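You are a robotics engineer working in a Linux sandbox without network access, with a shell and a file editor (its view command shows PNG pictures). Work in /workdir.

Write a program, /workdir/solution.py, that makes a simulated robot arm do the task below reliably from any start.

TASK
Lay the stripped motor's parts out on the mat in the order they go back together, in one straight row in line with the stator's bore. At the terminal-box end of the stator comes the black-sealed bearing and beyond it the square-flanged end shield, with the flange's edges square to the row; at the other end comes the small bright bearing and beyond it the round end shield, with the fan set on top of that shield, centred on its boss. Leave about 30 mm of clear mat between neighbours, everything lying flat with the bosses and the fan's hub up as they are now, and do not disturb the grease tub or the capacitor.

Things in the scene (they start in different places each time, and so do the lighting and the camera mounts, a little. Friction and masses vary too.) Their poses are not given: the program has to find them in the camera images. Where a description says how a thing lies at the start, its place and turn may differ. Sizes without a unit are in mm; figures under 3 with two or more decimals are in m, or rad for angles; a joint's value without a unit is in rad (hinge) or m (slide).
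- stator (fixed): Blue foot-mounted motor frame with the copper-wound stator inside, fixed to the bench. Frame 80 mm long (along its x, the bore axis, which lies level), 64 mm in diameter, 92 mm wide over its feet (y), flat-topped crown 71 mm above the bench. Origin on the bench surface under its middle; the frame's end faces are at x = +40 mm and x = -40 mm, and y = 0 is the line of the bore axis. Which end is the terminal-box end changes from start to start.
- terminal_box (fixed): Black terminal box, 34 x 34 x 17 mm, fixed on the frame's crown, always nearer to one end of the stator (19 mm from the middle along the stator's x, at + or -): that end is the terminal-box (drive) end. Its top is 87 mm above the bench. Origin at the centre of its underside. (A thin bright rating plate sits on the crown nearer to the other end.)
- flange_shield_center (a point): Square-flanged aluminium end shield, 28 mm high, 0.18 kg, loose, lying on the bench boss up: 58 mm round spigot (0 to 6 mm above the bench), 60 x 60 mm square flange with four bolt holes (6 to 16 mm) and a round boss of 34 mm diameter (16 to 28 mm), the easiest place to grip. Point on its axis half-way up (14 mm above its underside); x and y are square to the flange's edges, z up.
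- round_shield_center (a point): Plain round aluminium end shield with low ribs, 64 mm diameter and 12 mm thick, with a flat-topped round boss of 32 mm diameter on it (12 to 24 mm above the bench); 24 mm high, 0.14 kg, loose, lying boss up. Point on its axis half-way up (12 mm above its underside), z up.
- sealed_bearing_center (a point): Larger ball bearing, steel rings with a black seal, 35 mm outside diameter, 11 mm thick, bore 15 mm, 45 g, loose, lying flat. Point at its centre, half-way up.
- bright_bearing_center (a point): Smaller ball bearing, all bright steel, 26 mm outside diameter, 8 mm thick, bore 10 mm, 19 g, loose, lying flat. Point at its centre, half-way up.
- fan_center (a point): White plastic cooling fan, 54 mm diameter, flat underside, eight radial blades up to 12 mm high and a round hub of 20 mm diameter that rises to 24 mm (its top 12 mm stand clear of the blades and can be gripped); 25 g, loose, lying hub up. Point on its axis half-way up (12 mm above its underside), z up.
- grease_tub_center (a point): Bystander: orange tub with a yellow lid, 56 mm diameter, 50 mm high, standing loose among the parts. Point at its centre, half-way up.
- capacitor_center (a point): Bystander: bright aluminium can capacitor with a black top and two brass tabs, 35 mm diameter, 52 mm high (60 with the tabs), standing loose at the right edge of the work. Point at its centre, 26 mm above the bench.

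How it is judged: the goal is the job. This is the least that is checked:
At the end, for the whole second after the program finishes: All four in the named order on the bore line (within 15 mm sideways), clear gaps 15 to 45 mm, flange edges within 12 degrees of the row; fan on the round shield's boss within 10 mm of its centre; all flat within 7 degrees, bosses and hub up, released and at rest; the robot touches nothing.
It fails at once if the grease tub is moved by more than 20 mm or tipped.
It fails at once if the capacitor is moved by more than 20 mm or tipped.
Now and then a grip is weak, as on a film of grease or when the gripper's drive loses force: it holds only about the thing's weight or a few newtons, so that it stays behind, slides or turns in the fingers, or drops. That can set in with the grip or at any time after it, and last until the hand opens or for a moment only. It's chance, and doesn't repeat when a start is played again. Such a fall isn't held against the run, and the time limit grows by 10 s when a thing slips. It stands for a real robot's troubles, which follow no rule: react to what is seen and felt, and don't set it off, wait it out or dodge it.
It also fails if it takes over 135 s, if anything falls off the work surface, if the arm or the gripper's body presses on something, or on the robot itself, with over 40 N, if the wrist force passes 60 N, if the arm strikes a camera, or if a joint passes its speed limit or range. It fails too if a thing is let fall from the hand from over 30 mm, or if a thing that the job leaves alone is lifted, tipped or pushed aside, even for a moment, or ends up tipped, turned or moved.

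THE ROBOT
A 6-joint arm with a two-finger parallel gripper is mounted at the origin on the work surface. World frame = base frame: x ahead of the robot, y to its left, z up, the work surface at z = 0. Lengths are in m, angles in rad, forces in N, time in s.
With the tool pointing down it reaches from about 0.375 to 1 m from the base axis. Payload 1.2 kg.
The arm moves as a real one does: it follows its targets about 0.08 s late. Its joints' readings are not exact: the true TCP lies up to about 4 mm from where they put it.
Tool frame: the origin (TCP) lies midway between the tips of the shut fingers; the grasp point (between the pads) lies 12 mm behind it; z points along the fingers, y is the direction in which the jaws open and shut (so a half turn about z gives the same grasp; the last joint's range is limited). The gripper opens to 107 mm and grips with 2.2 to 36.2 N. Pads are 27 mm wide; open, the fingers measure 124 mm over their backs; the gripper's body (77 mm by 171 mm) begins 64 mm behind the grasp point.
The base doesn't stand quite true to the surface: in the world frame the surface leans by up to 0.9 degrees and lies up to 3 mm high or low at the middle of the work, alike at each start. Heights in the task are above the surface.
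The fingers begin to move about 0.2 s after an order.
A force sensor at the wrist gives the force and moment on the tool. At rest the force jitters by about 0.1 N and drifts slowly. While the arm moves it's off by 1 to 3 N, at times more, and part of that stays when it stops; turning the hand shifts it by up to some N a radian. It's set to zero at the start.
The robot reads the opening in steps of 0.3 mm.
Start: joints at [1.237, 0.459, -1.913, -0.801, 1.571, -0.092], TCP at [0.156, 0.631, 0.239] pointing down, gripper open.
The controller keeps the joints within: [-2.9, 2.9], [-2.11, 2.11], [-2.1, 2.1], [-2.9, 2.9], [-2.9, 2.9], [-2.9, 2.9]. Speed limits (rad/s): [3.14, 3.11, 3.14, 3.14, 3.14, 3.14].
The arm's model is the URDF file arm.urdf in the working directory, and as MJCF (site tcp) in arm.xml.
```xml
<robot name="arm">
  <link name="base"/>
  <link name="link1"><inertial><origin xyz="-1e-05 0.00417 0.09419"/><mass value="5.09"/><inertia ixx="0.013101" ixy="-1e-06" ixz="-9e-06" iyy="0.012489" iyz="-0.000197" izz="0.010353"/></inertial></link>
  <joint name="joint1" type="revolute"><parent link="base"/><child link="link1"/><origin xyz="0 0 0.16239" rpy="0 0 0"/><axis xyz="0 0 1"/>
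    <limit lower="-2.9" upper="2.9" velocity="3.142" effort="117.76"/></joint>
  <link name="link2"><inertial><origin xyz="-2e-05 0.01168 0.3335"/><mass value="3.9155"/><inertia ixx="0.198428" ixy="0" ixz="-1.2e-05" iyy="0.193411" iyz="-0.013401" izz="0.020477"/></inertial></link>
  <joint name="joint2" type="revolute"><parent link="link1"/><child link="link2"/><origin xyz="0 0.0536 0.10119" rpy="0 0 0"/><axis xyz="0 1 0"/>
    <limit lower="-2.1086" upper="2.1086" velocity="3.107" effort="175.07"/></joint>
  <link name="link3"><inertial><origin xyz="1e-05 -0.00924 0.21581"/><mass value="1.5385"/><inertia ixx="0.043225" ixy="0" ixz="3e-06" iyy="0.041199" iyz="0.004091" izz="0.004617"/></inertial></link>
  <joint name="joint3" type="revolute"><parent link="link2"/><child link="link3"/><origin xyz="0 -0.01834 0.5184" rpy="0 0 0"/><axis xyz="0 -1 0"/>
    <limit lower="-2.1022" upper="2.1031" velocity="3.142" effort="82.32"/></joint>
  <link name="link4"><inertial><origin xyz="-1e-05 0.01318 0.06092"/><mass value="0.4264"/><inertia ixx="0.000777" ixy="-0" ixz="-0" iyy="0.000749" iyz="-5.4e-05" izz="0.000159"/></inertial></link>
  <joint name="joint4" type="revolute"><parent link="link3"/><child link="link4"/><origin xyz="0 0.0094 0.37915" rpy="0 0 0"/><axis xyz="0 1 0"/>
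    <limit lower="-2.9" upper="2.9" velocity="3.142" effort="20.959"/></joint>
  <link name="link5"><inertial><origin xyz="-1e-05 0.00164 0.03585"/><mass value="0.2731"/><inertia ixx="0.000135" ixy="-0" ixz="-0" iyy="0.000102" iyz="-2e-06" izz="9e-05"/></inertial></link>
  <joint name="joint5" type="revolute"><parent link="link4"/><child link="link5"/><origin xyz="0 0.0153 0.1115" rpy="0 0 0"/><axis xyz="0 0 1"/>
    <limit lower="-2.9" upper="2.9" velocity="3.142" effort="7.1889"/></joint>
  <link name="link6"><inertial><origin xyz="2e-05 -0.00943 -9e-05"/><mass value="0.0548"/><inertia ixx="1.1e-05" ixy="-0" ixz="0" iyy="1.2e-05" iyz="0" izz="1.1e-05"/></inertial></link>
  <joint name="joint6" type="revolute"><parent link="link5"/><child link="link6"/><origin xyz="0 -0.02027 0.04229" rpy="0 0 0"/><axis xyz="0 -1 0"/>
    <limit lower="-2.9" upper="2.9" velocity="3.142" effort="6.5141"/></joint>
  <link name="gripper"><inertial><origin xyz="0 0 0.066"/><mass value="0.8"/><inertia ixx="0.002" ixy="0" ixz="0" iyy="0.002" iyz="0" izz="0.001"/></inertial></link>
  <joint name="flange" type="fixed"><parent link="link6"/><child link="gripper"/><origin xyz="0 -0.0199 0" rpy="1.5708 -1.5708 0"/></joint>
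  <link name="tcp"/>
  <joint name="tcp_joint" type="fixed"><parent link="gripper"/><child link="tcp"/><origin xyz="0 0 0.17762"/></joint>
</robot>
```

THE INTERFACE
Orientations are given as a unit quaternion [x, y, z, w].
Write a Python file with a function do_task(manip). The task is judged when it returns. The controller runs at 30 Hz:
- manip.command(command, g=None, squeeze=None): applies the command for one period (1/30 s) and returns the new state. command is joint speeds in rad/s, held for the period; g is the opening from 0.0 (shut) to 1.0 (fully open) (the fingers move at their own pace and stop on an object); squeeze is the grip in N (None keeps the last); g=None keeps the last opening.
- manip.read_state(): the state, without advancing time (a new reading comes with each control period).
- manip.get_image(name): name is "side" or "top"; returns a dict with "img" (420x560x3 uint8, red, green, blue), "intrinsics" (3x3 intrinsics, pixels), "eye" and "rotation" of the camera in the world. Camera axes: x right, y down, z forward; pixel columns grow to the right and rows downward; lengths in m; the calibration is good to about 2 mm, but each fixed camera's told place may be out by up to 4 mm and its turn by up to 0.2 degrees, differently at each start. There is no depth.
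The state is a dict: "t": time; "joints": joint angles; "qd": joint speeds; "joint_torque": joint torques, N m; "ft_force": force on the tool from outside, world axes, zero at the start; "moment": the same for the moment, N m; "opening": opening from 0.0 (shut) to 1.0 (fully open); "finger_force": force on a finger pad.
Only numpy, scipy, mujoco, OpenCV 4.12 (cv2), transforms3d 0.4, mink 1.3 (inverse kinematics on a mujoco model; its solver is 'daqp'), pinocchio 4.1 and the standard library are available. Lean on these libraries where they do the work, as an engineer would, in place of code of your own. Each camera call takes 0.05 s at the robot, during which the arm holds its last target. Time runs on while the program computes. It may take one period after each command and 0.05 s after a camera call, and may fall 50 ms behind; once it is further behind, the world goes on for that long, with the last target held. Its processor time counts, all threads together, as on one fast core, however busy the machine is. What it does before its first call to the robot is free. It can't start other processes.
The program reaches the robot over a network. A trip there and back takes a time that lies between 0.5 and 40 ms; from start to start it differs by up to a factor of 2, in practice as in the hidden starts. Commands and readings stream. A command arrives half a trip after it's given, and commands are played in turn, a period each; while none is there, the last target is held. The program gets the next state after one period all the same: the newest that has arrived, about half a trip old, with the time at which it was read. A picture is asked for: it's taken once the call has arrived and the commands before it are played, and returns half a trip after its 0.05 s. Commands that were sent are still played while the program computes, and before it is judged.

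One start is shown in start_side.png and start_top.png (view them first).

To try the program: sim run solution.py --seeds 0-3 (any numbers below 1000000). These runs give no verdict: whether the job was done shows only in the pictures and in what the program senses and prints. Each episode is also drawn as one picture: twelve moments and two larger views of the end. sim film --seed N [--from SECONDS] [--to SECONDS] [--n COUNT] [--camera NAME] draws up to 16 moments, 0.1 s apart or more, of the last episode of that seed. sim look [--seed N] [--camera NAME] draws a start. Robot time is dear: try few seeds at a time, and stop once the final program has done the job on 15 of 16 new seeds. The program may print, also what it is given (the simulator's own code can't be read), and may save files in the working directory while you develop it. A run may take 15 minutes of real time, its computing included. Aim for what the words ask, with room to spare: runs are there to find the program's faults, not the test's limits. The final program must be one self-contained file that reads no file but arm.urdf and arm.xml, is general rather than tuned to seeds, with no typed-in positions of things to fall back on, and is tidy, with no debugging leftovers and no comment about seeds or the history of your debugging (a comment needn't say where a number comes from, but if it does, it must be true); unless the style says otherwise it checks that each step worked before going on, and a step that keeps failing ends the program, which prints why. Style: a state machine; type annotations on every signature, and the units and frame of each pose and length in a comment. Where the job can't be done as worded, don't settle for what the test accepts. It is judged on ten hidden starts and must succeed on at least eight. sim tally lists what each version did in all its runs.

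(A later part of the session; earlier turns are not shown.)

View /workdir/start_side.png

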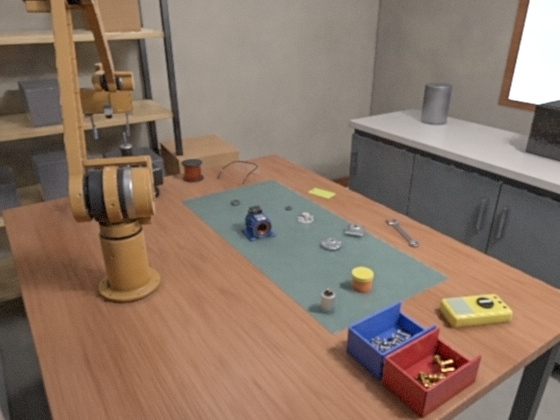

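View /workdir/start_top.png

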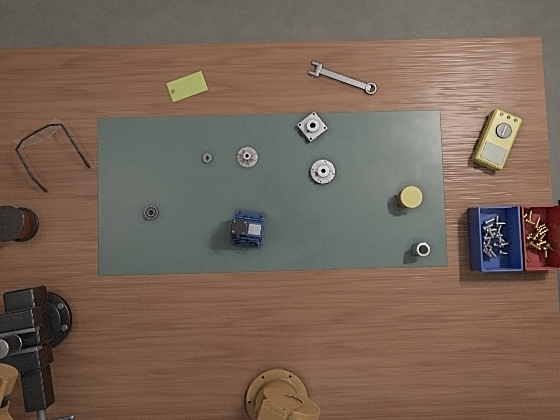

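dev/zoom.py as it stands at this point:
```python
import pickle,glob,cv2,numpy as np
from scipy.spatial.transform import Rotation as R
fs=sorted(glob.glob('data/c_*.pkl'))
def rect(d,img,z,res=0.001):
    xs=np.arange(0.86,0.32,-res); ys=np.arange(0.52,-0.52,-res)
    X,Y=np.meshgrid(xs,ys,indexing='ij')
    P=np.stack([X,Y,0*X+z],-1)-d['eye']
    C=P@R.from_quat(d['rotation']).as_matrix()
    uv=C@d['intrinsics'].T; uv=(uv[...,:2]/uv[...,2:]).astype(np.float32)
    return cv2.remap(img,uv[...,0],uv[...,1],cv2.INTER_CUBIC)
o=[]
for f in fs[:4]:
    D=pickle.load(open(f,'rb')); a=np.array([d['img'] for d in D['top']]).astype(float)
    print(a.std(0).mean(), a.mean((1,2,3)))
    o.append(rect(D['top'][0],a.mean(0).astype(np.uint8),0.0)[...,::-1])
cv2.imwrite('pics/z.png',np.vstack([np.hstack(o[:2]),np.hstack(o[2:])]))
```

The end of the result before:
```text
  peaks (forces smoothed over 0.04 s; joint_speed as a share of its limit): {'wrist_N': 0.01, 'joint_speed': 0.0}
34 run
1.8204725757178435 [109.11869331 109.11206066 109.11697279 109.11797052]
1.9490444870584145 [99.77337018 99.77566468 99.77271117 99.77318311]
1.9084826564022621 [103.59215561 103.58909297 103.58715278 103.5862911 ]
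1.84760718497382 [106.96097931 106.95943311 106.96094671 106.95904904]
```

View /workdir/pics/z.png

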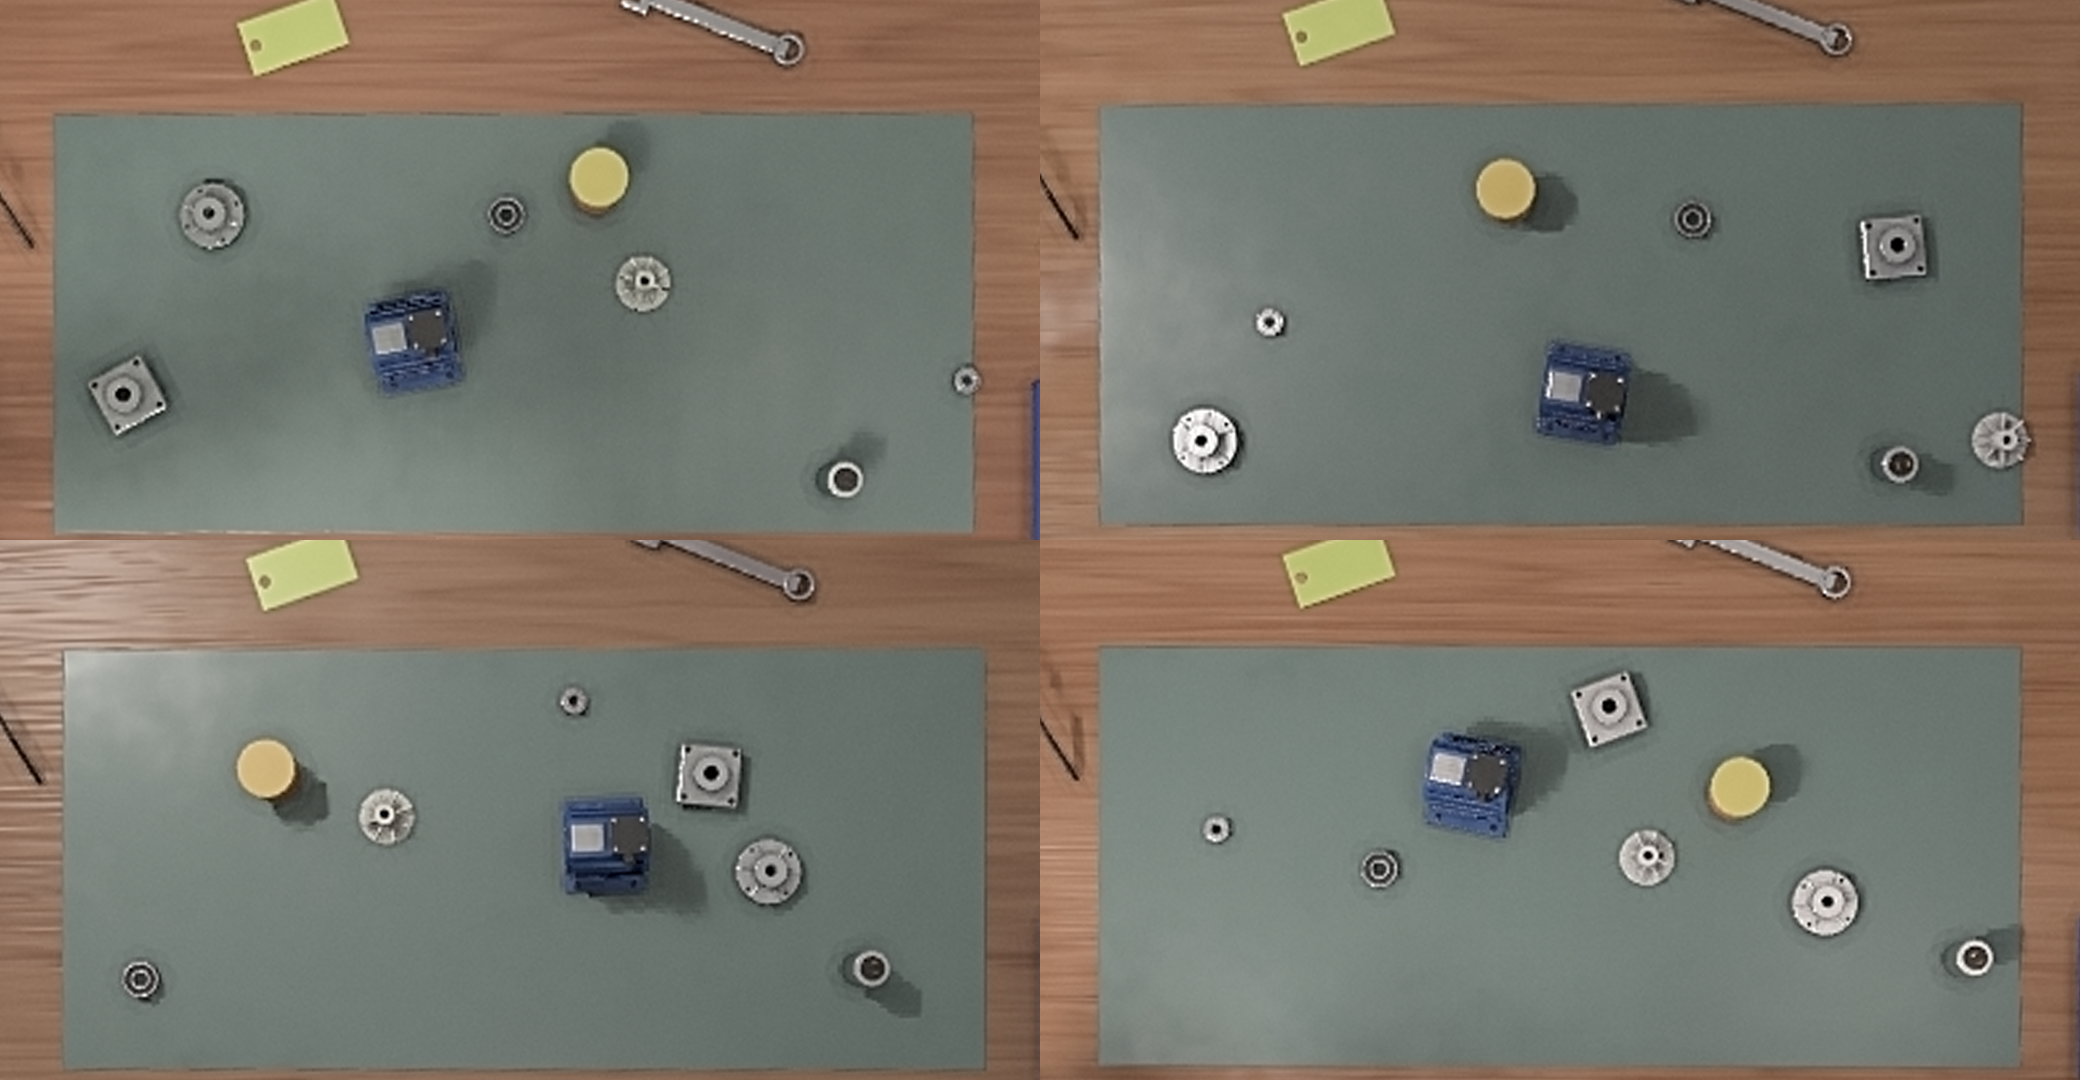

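```bash
cd /workdir; cat > dev/z2.py <<'E'
exec(open('dev/zoom.py').read().split('o=[]')[0])
o=[]
for f in fs[:40:2]:
    D=pickle.load(open(f,'rb')); a=np.array([d['img'] for d in D['top']]).astype(np.float32).mean(0)
    r=rect(D['top'][0],a,0.0,0.002)
    g=(r[...,1]-r[...,0])/(r.sum(-1)/3+10)
    o.append(np.clip(128+g*600,0,255).astype(np.uint8))
cv2.imwrite('pics/z.png',np.vstack([np.hstack(o[i:i+4]) for i in range(0,20,4)]))
E
python dev/z2.py
cat > dev/grip.py <<'E'
import pickle, numpy as np, mujoco, cv2
from scipy.spatial.transform import Rotation as R
m=mujoco.MjModel.from_xml_path('arm.xml'); d=mujoco.MjData(m)
def fk(q):
    d.qpos[:]=q; mujoco.mj_kinematics(m,d); mujoco.mj_comPos(m,d)
    return d.site_xpos[0].copy(), d.site_xmat[0].reshape(3,3).copy()
def ik(q,p,yaw):
    Rt=R.from_euler('z',yaw).as_matrix()@np.diag([1,-1,-1.]); q=q.copy()
    for i in range(50):
        x,M=fk(q); J=np.zeros((6,6)); mujoco.mj_jacSite(m,d,J[:3],J[3:],0)
        e=np.r_[p-x,R.from_matrix(Rt@M.T).as_rotvec()]; dq=np.linalg.solve(J,e); q+=dq*min(1,.3/max(1e-9,abs(dq).max()))
    return q
def do_task(manip):
    q=manip.read_state()['joints'].copy(); print(fk(q))
    def go(q1,T,g=None):
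        nonlocal q
        n=int(T*30); q0=q.copy()
        for i in range(1,n+1):
            s=i/n; s=s**3*(10-15*s+6*s*s); qn=q0+s*(q1-q0); st=manip.command((qn-q)*30,g); q=qn
        for i in range(12): st=manip.command(np.zeros(6),g)
        print(np.round(q,3),np.round(st['joints']-q,4),np.round(st['ft_force'],2)); return st
    out=[]
    q1=ik(q,np.array([.156,.631,.239]),0.0);print(q1)
    for p,yaw,g in [((.25,-.62,.25),-1.57+.8,1),((.25,-.62,.25),-1.57+.8,.3),((.25,-.62,.25),-1.57-.8,.3)]:
        qq=q.copy(); 
        if qq[0]>0: qq[0]=-1.2
        st=go(ik(qq,np.array(p),yaw),3,g); out.append((st,manip.get_image('side'),manip.get_image('top')))
    for g in (0,1):
      for i in range(45):
        st=manip.command(np.zeros(6),g,20); print(round(st['opening']*107,1),round(st['finger_force'],1),end='; ')
      print()
    pickle.dump(out,open('/workdir/data/grip.pkl','wb'))
E
sim run dev/grip.py --seeds 0; python -c "
import pickle,cv2,numpy as np
o=pickle.load(open('data/grip.pkl','rb'))
cv2.imwrite('pics/g.png',np.vstack([np.hstack([x[k]['img'][...,::-1] for x in o]) for k in (1,2)]))"
```

View /workdir/pics/z.png

View /workdir/pics/g.png

```text
seed 0: ran (14.81 s)
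  peaks (forces smoothed over 0.04 s; joint_speed as a share of its limit): {'wrist_N': 1.4, 'joint_speed': 0.5}
  printed:
    (array([0.15562132, 0.63096594, 0.23840719]), array([[ 2.39427871e-01,  9.70914133e-01, -2.00229366e-04],
           [ 9.70913980e-01, -2.39427947e-01, -5.49082826e-04],
           [-5.81052782e-04, -6.29397582e-05, -9.99999829e-01]]))
    [ 1.23605186  0.45776773 -1.91238563 -0.79935357  1.57079512  1.23604819]
    [-1.277  0.469 -1.851 -0.749  1.571 -0.507] [ 0.0003 -0.0001 -0.     -0.0006 -0.      0.    ] [ 2.8  -7.32 -0.02]
    [-1.277  0.469 -1.851 -0.749  1.571 -0.507] [ 0.      0.      0.     -0.0006 -0.      0.    ] [ 2.56 -7.54  0.18]
    [-1.277  0.469 -1.851 -0.749  1.571  1.093] [-0.     -0.      0.     -0.0005  0.      0.0001] [-4.01 -7.89  0.11]
    32.2 0.0; 32.2 0.0; 32.2 0.0; 32.2 0.0; 32.2 0.0; 32.2 0.0; 29.7 0.0; 24.9 0.0; 19.2 0.0; 12.7 0.0; 6.5 0.0; 3.1 0.0; 1.7 0.0; 0.8 0.0; 0.6 0.0; 0.6 0.0; 0.6 0.0; 0.6 0.0; 0.6 0.0; 0.6 0.0; 0.6 0.0; 0.6 0.0; 0.6 0.0; 0.6 0.0; 0.6 0.0; 0.6 0.0; 0.6 0.0; 0.6 0.0; 0.6 0.0; 0.6 0.0; 0.6 0.0; 0.6 0.0; 0.6 0.0; 0.6 0.0; 0.6 0.0; 0.6 0.0; 0.6 0.0; 0.6 0.0; 0.6 0.0; 0.6 0.0; 0.6 0.0; 0.6 0.0; 0.6 0.0; 0.6 0.0; 0.6 0.0; 
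    0.6 0.0; 0.6 0.0; 0.6 0.0; 0.6 0.0; 0.6 0.0; 0.6 0.0; 2.8 0.0; 7.6 0.0; 13.6 0.0; 19.8 0.0; 26.6 0.0; 33.6 0.0; 40.4 0.0; 47.5 0.0; 54.5 0.0; 61.3 0.0; 68.4 0.0; 75.5 0.0; 82.5 0.0; 89.6 0.0; 96.7 0.0; 101.7 0.0; 104.3 0.0; 105.7 0.0; 106.3 0.0; 106.6 0.0; 106.8 0.0; 106.8 0.0; 106.8 0.0; 107.1 0.0; 107.1 0.0; 107.1 0.0; 107.1 0.0; 107.1 0.0; 107.1 0.0; 107.1 0.0; 107.1 0.0; 107.1 0.0; 107.1 0.0; 107.1 0.0; 107.1 0.0; 107.1 0.0; 107.1 0.0; 107.1 0.0; 107.1 0.0; 
seed 0 drawn, picture: /workdir/pics/film_41_0.png
1 run
```

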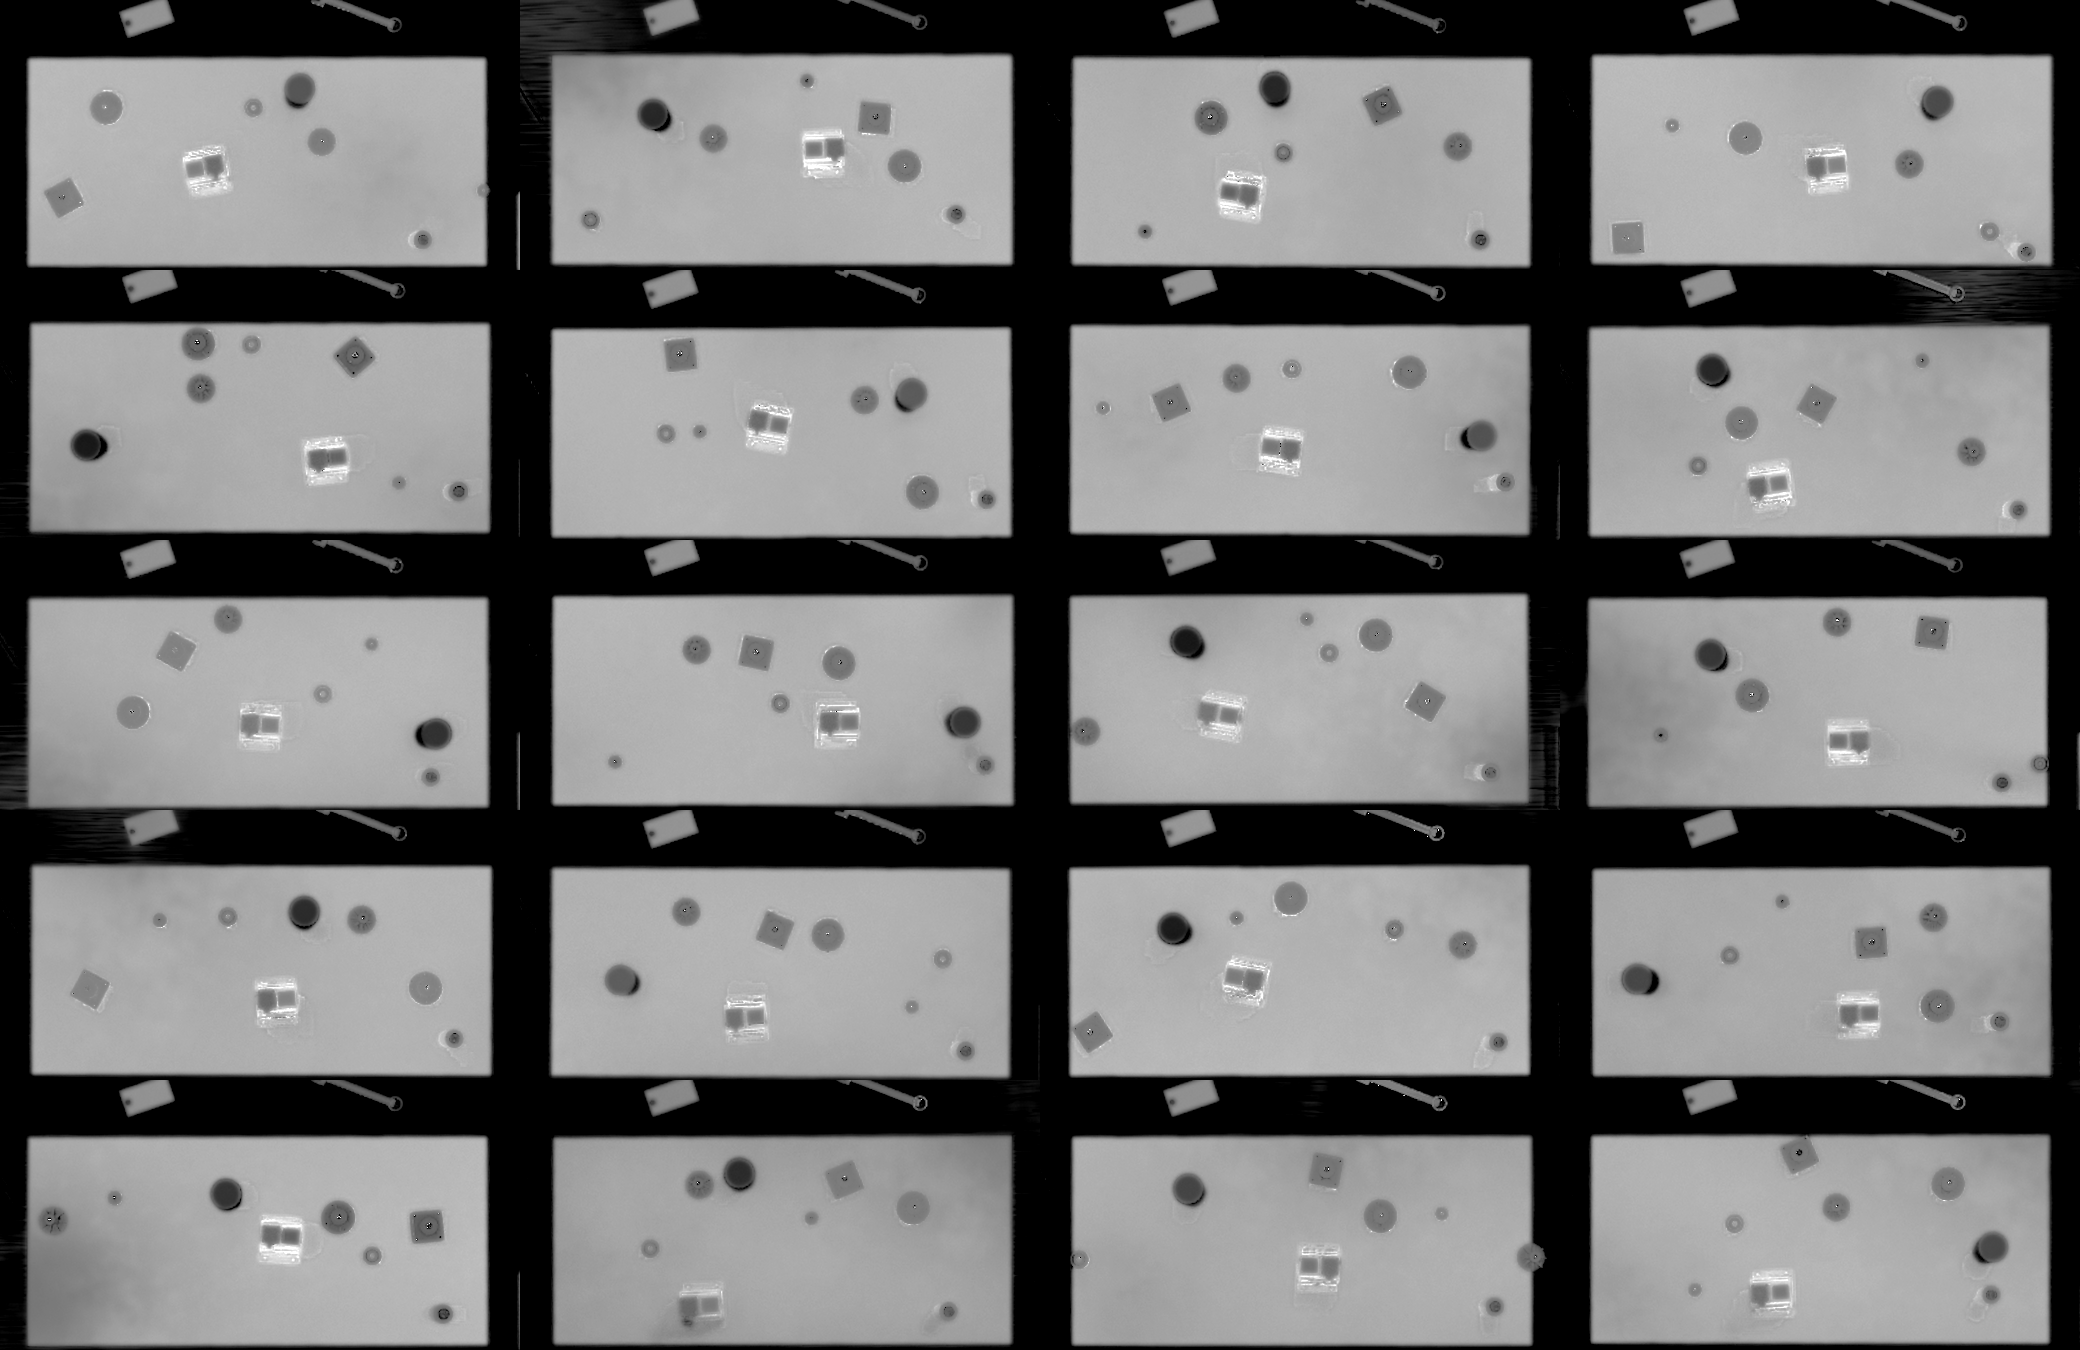

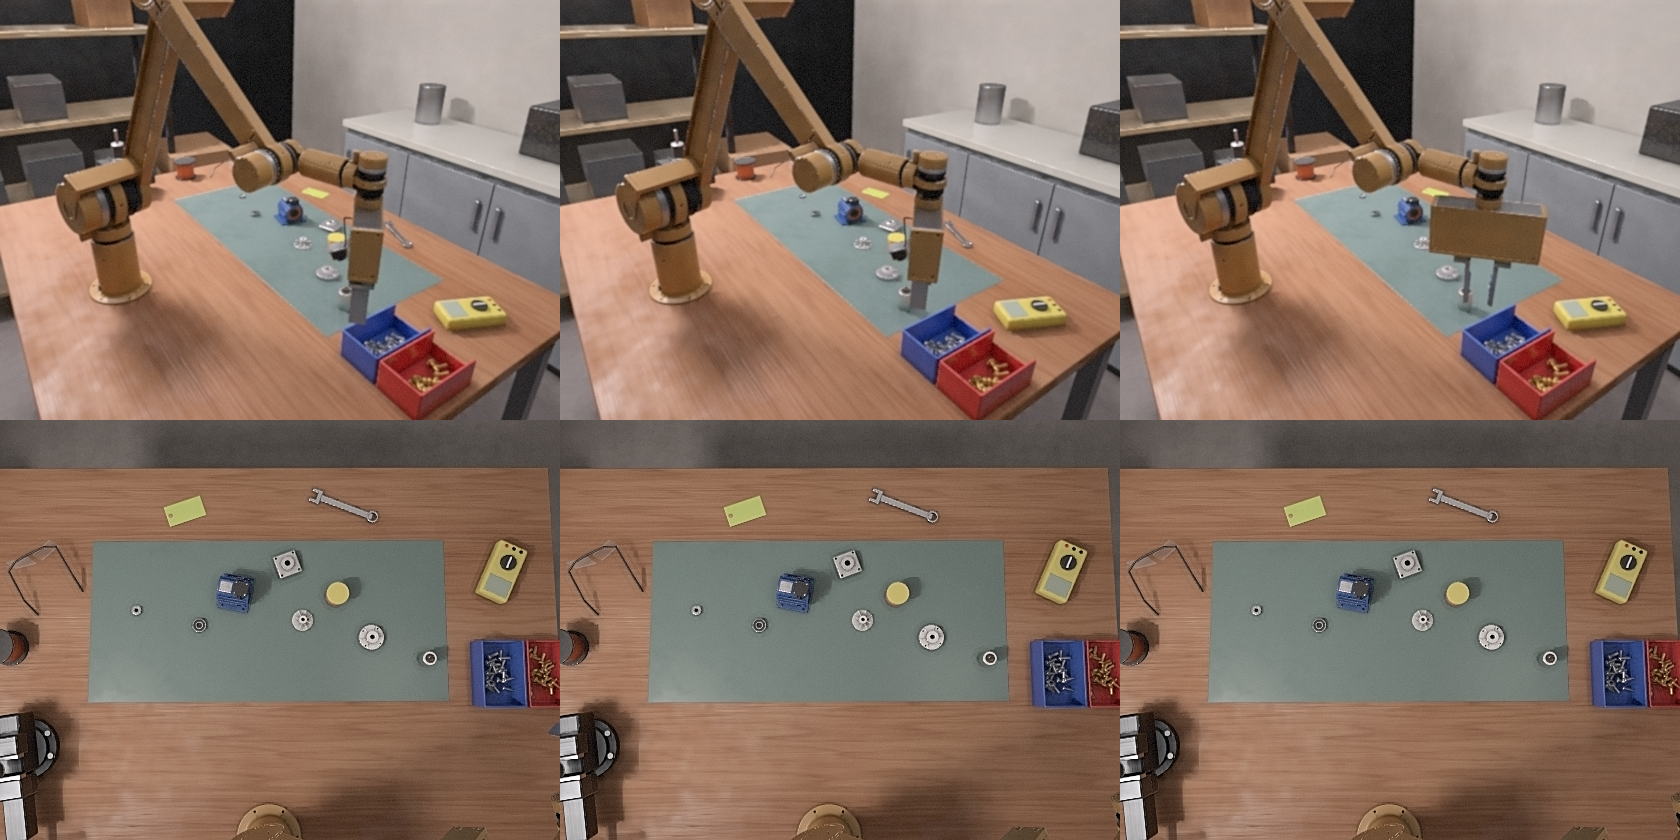

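```bash
cd /workdir; python -c "
import pickle,cv2,numpy as np
o=pickle.load(open('data/grip.pkl','rb'))
cv2.imwrite('pics/g.png',np.hstack([cv2.resize(x[1]['img'][140:335,295:435,::-1],None,fx=4.5,fy=4.5,interpolation=cv2.INTER_CUBIC) for x in o]))"
```

View /workdir/pics/g.png

View /workdir/pics/film_41_0.png

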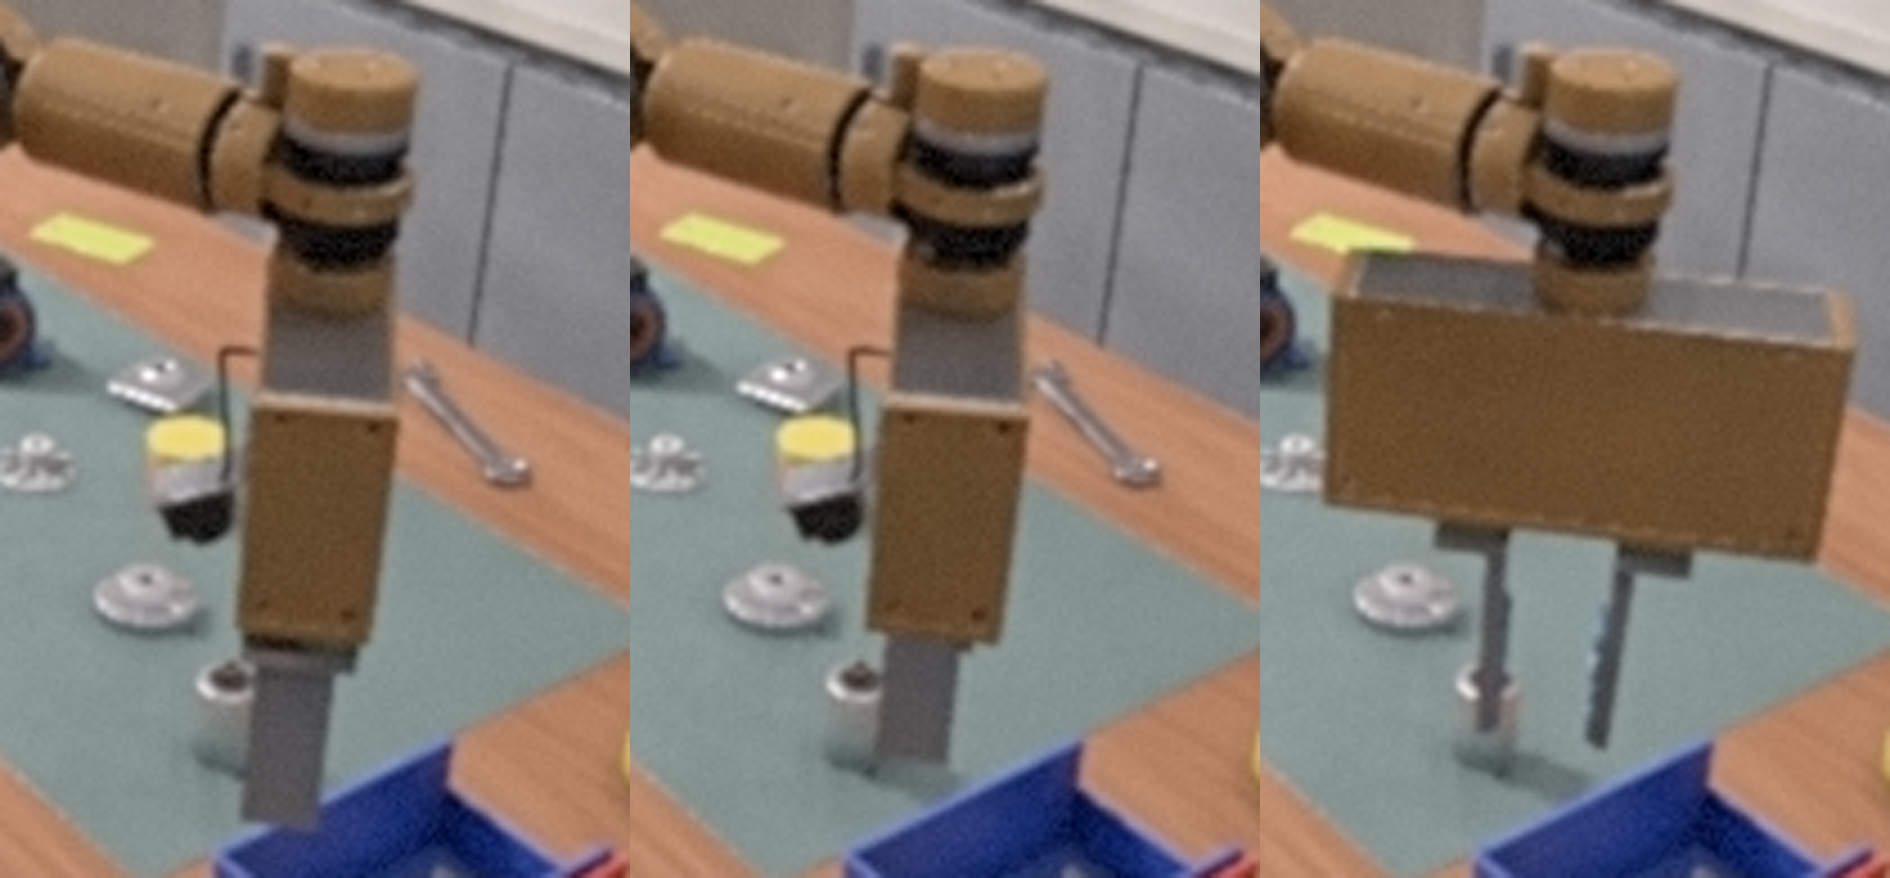

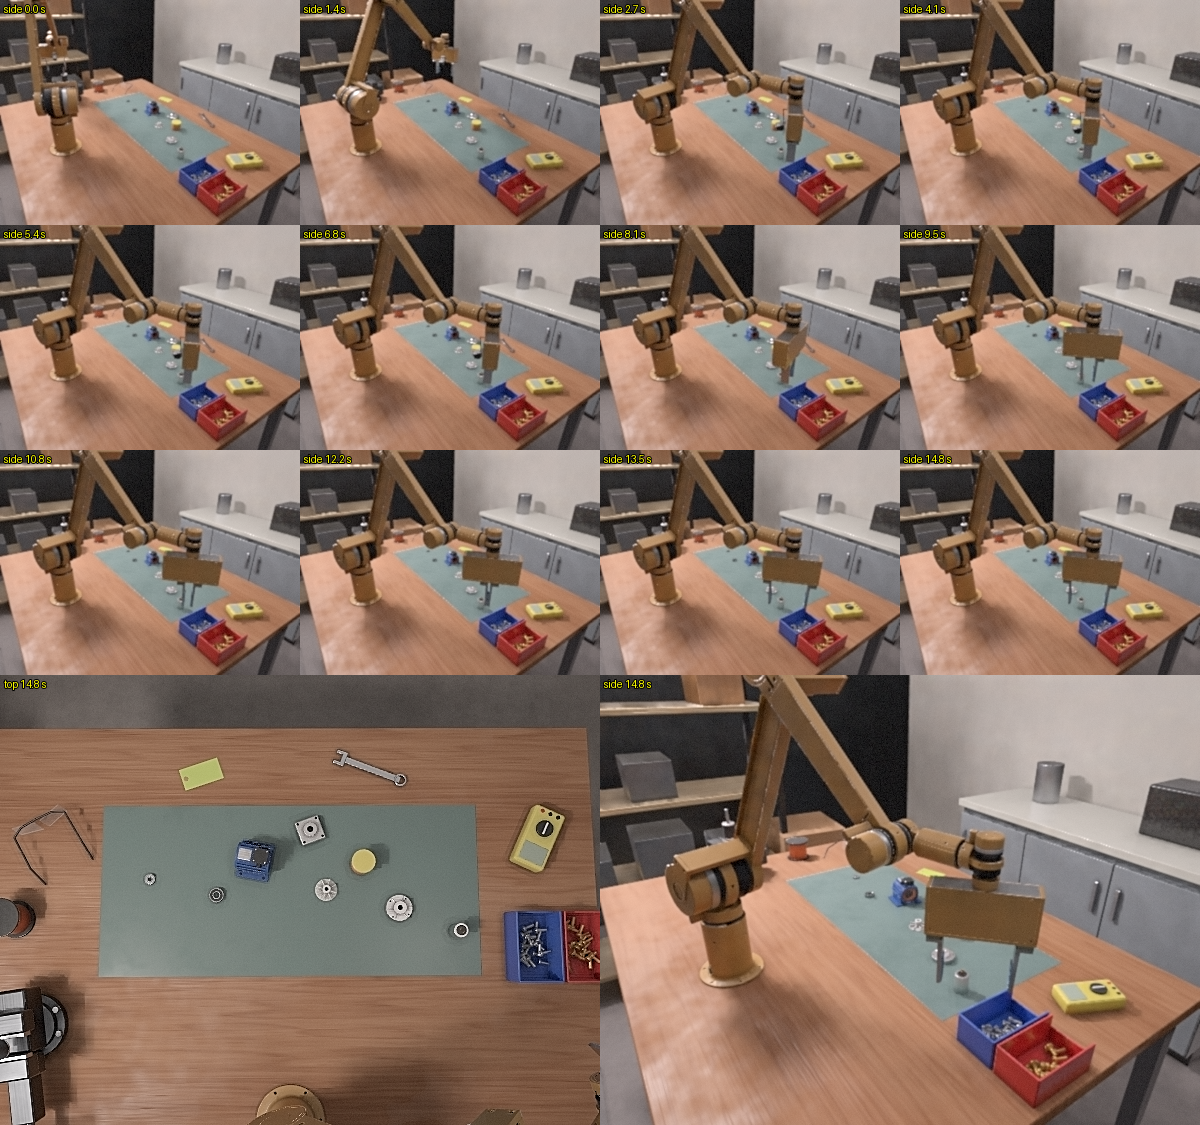

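```bash
cd /workdir; cat > dev/z3.py <<'E'
import pickle,cv2,numpy as np,sys
sys.path.insert(0,'dev')
from grip import *
o=pickle.load(open('data/grip.pkl','rb')); ims=[]
for (st,d_,_),ax in zip(o[1:],(0,1)):
    p,M=fk(st['joints']); a=np.arange(-100,100,.25)/1e3; b=np.arange(200,-20,-.25)/1e3
    B,A=np.meshgrid(b,a,indexing='ij'); P=p+A[...,None]*M[:,ax]-B[...,None]*M[:,2]
    uv=((P-d_['eye'])@R.from_quat(d_['rotation']).as_matrix())@d_['intrinsics'].T; uv=(uv[...,:2]/uv[...,2:]).astype(np.float32)
    im=cv2.remap(d_['img'],uv[...,0],uv[...,1],cv2.INTER_CUBIC)[...,::-1].copy()
    im[::80]=255; im[:,::80]=255; im[800]=(0,0,255); im[:,400]=(0,0,255); ims.append(im)
cv2.imwrite('pics/g.png',np.hstack(ims))
exec(open('dev/zoom.py').read().split('o=[]')[0])
o=[]
for f in fs:
    D=pickle.load(open(f,'rb')); a=np.array([d['img'] for d in D['top']]).astype(np.float32).mean(0)
    r=rect(D['top'][0],a,0.04,0.0006)
    m_=((r[...,2]-r[...,0])/(r.sum(-1)/3+10)>.4); m_[:,:300]=0; m_[:,-300:]=0
    y,x=np.median(np.nonzero(m_),1).astype(int)
    o.append(np.clip(cv2.getRectSubPix(r.clip(0,255).astype(np.uint8),(240,240),(float(x),float(y)))[...,::-1]*1.4,0,255))
cv2.imwrite('pics/z.png',np.vstack([np.hstack(o[i:i+8]) for i in range(0,40,8)]))
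E
python dev/z3.py
```

View /workdir/pics/g.png

View /workdir/pics/z.png

```text
[ WARN:0@3.812] global loadsave.cpp:1063 imwrite_ Unsupported depth image for selected encoder is fallbacked to CV_8U.
```

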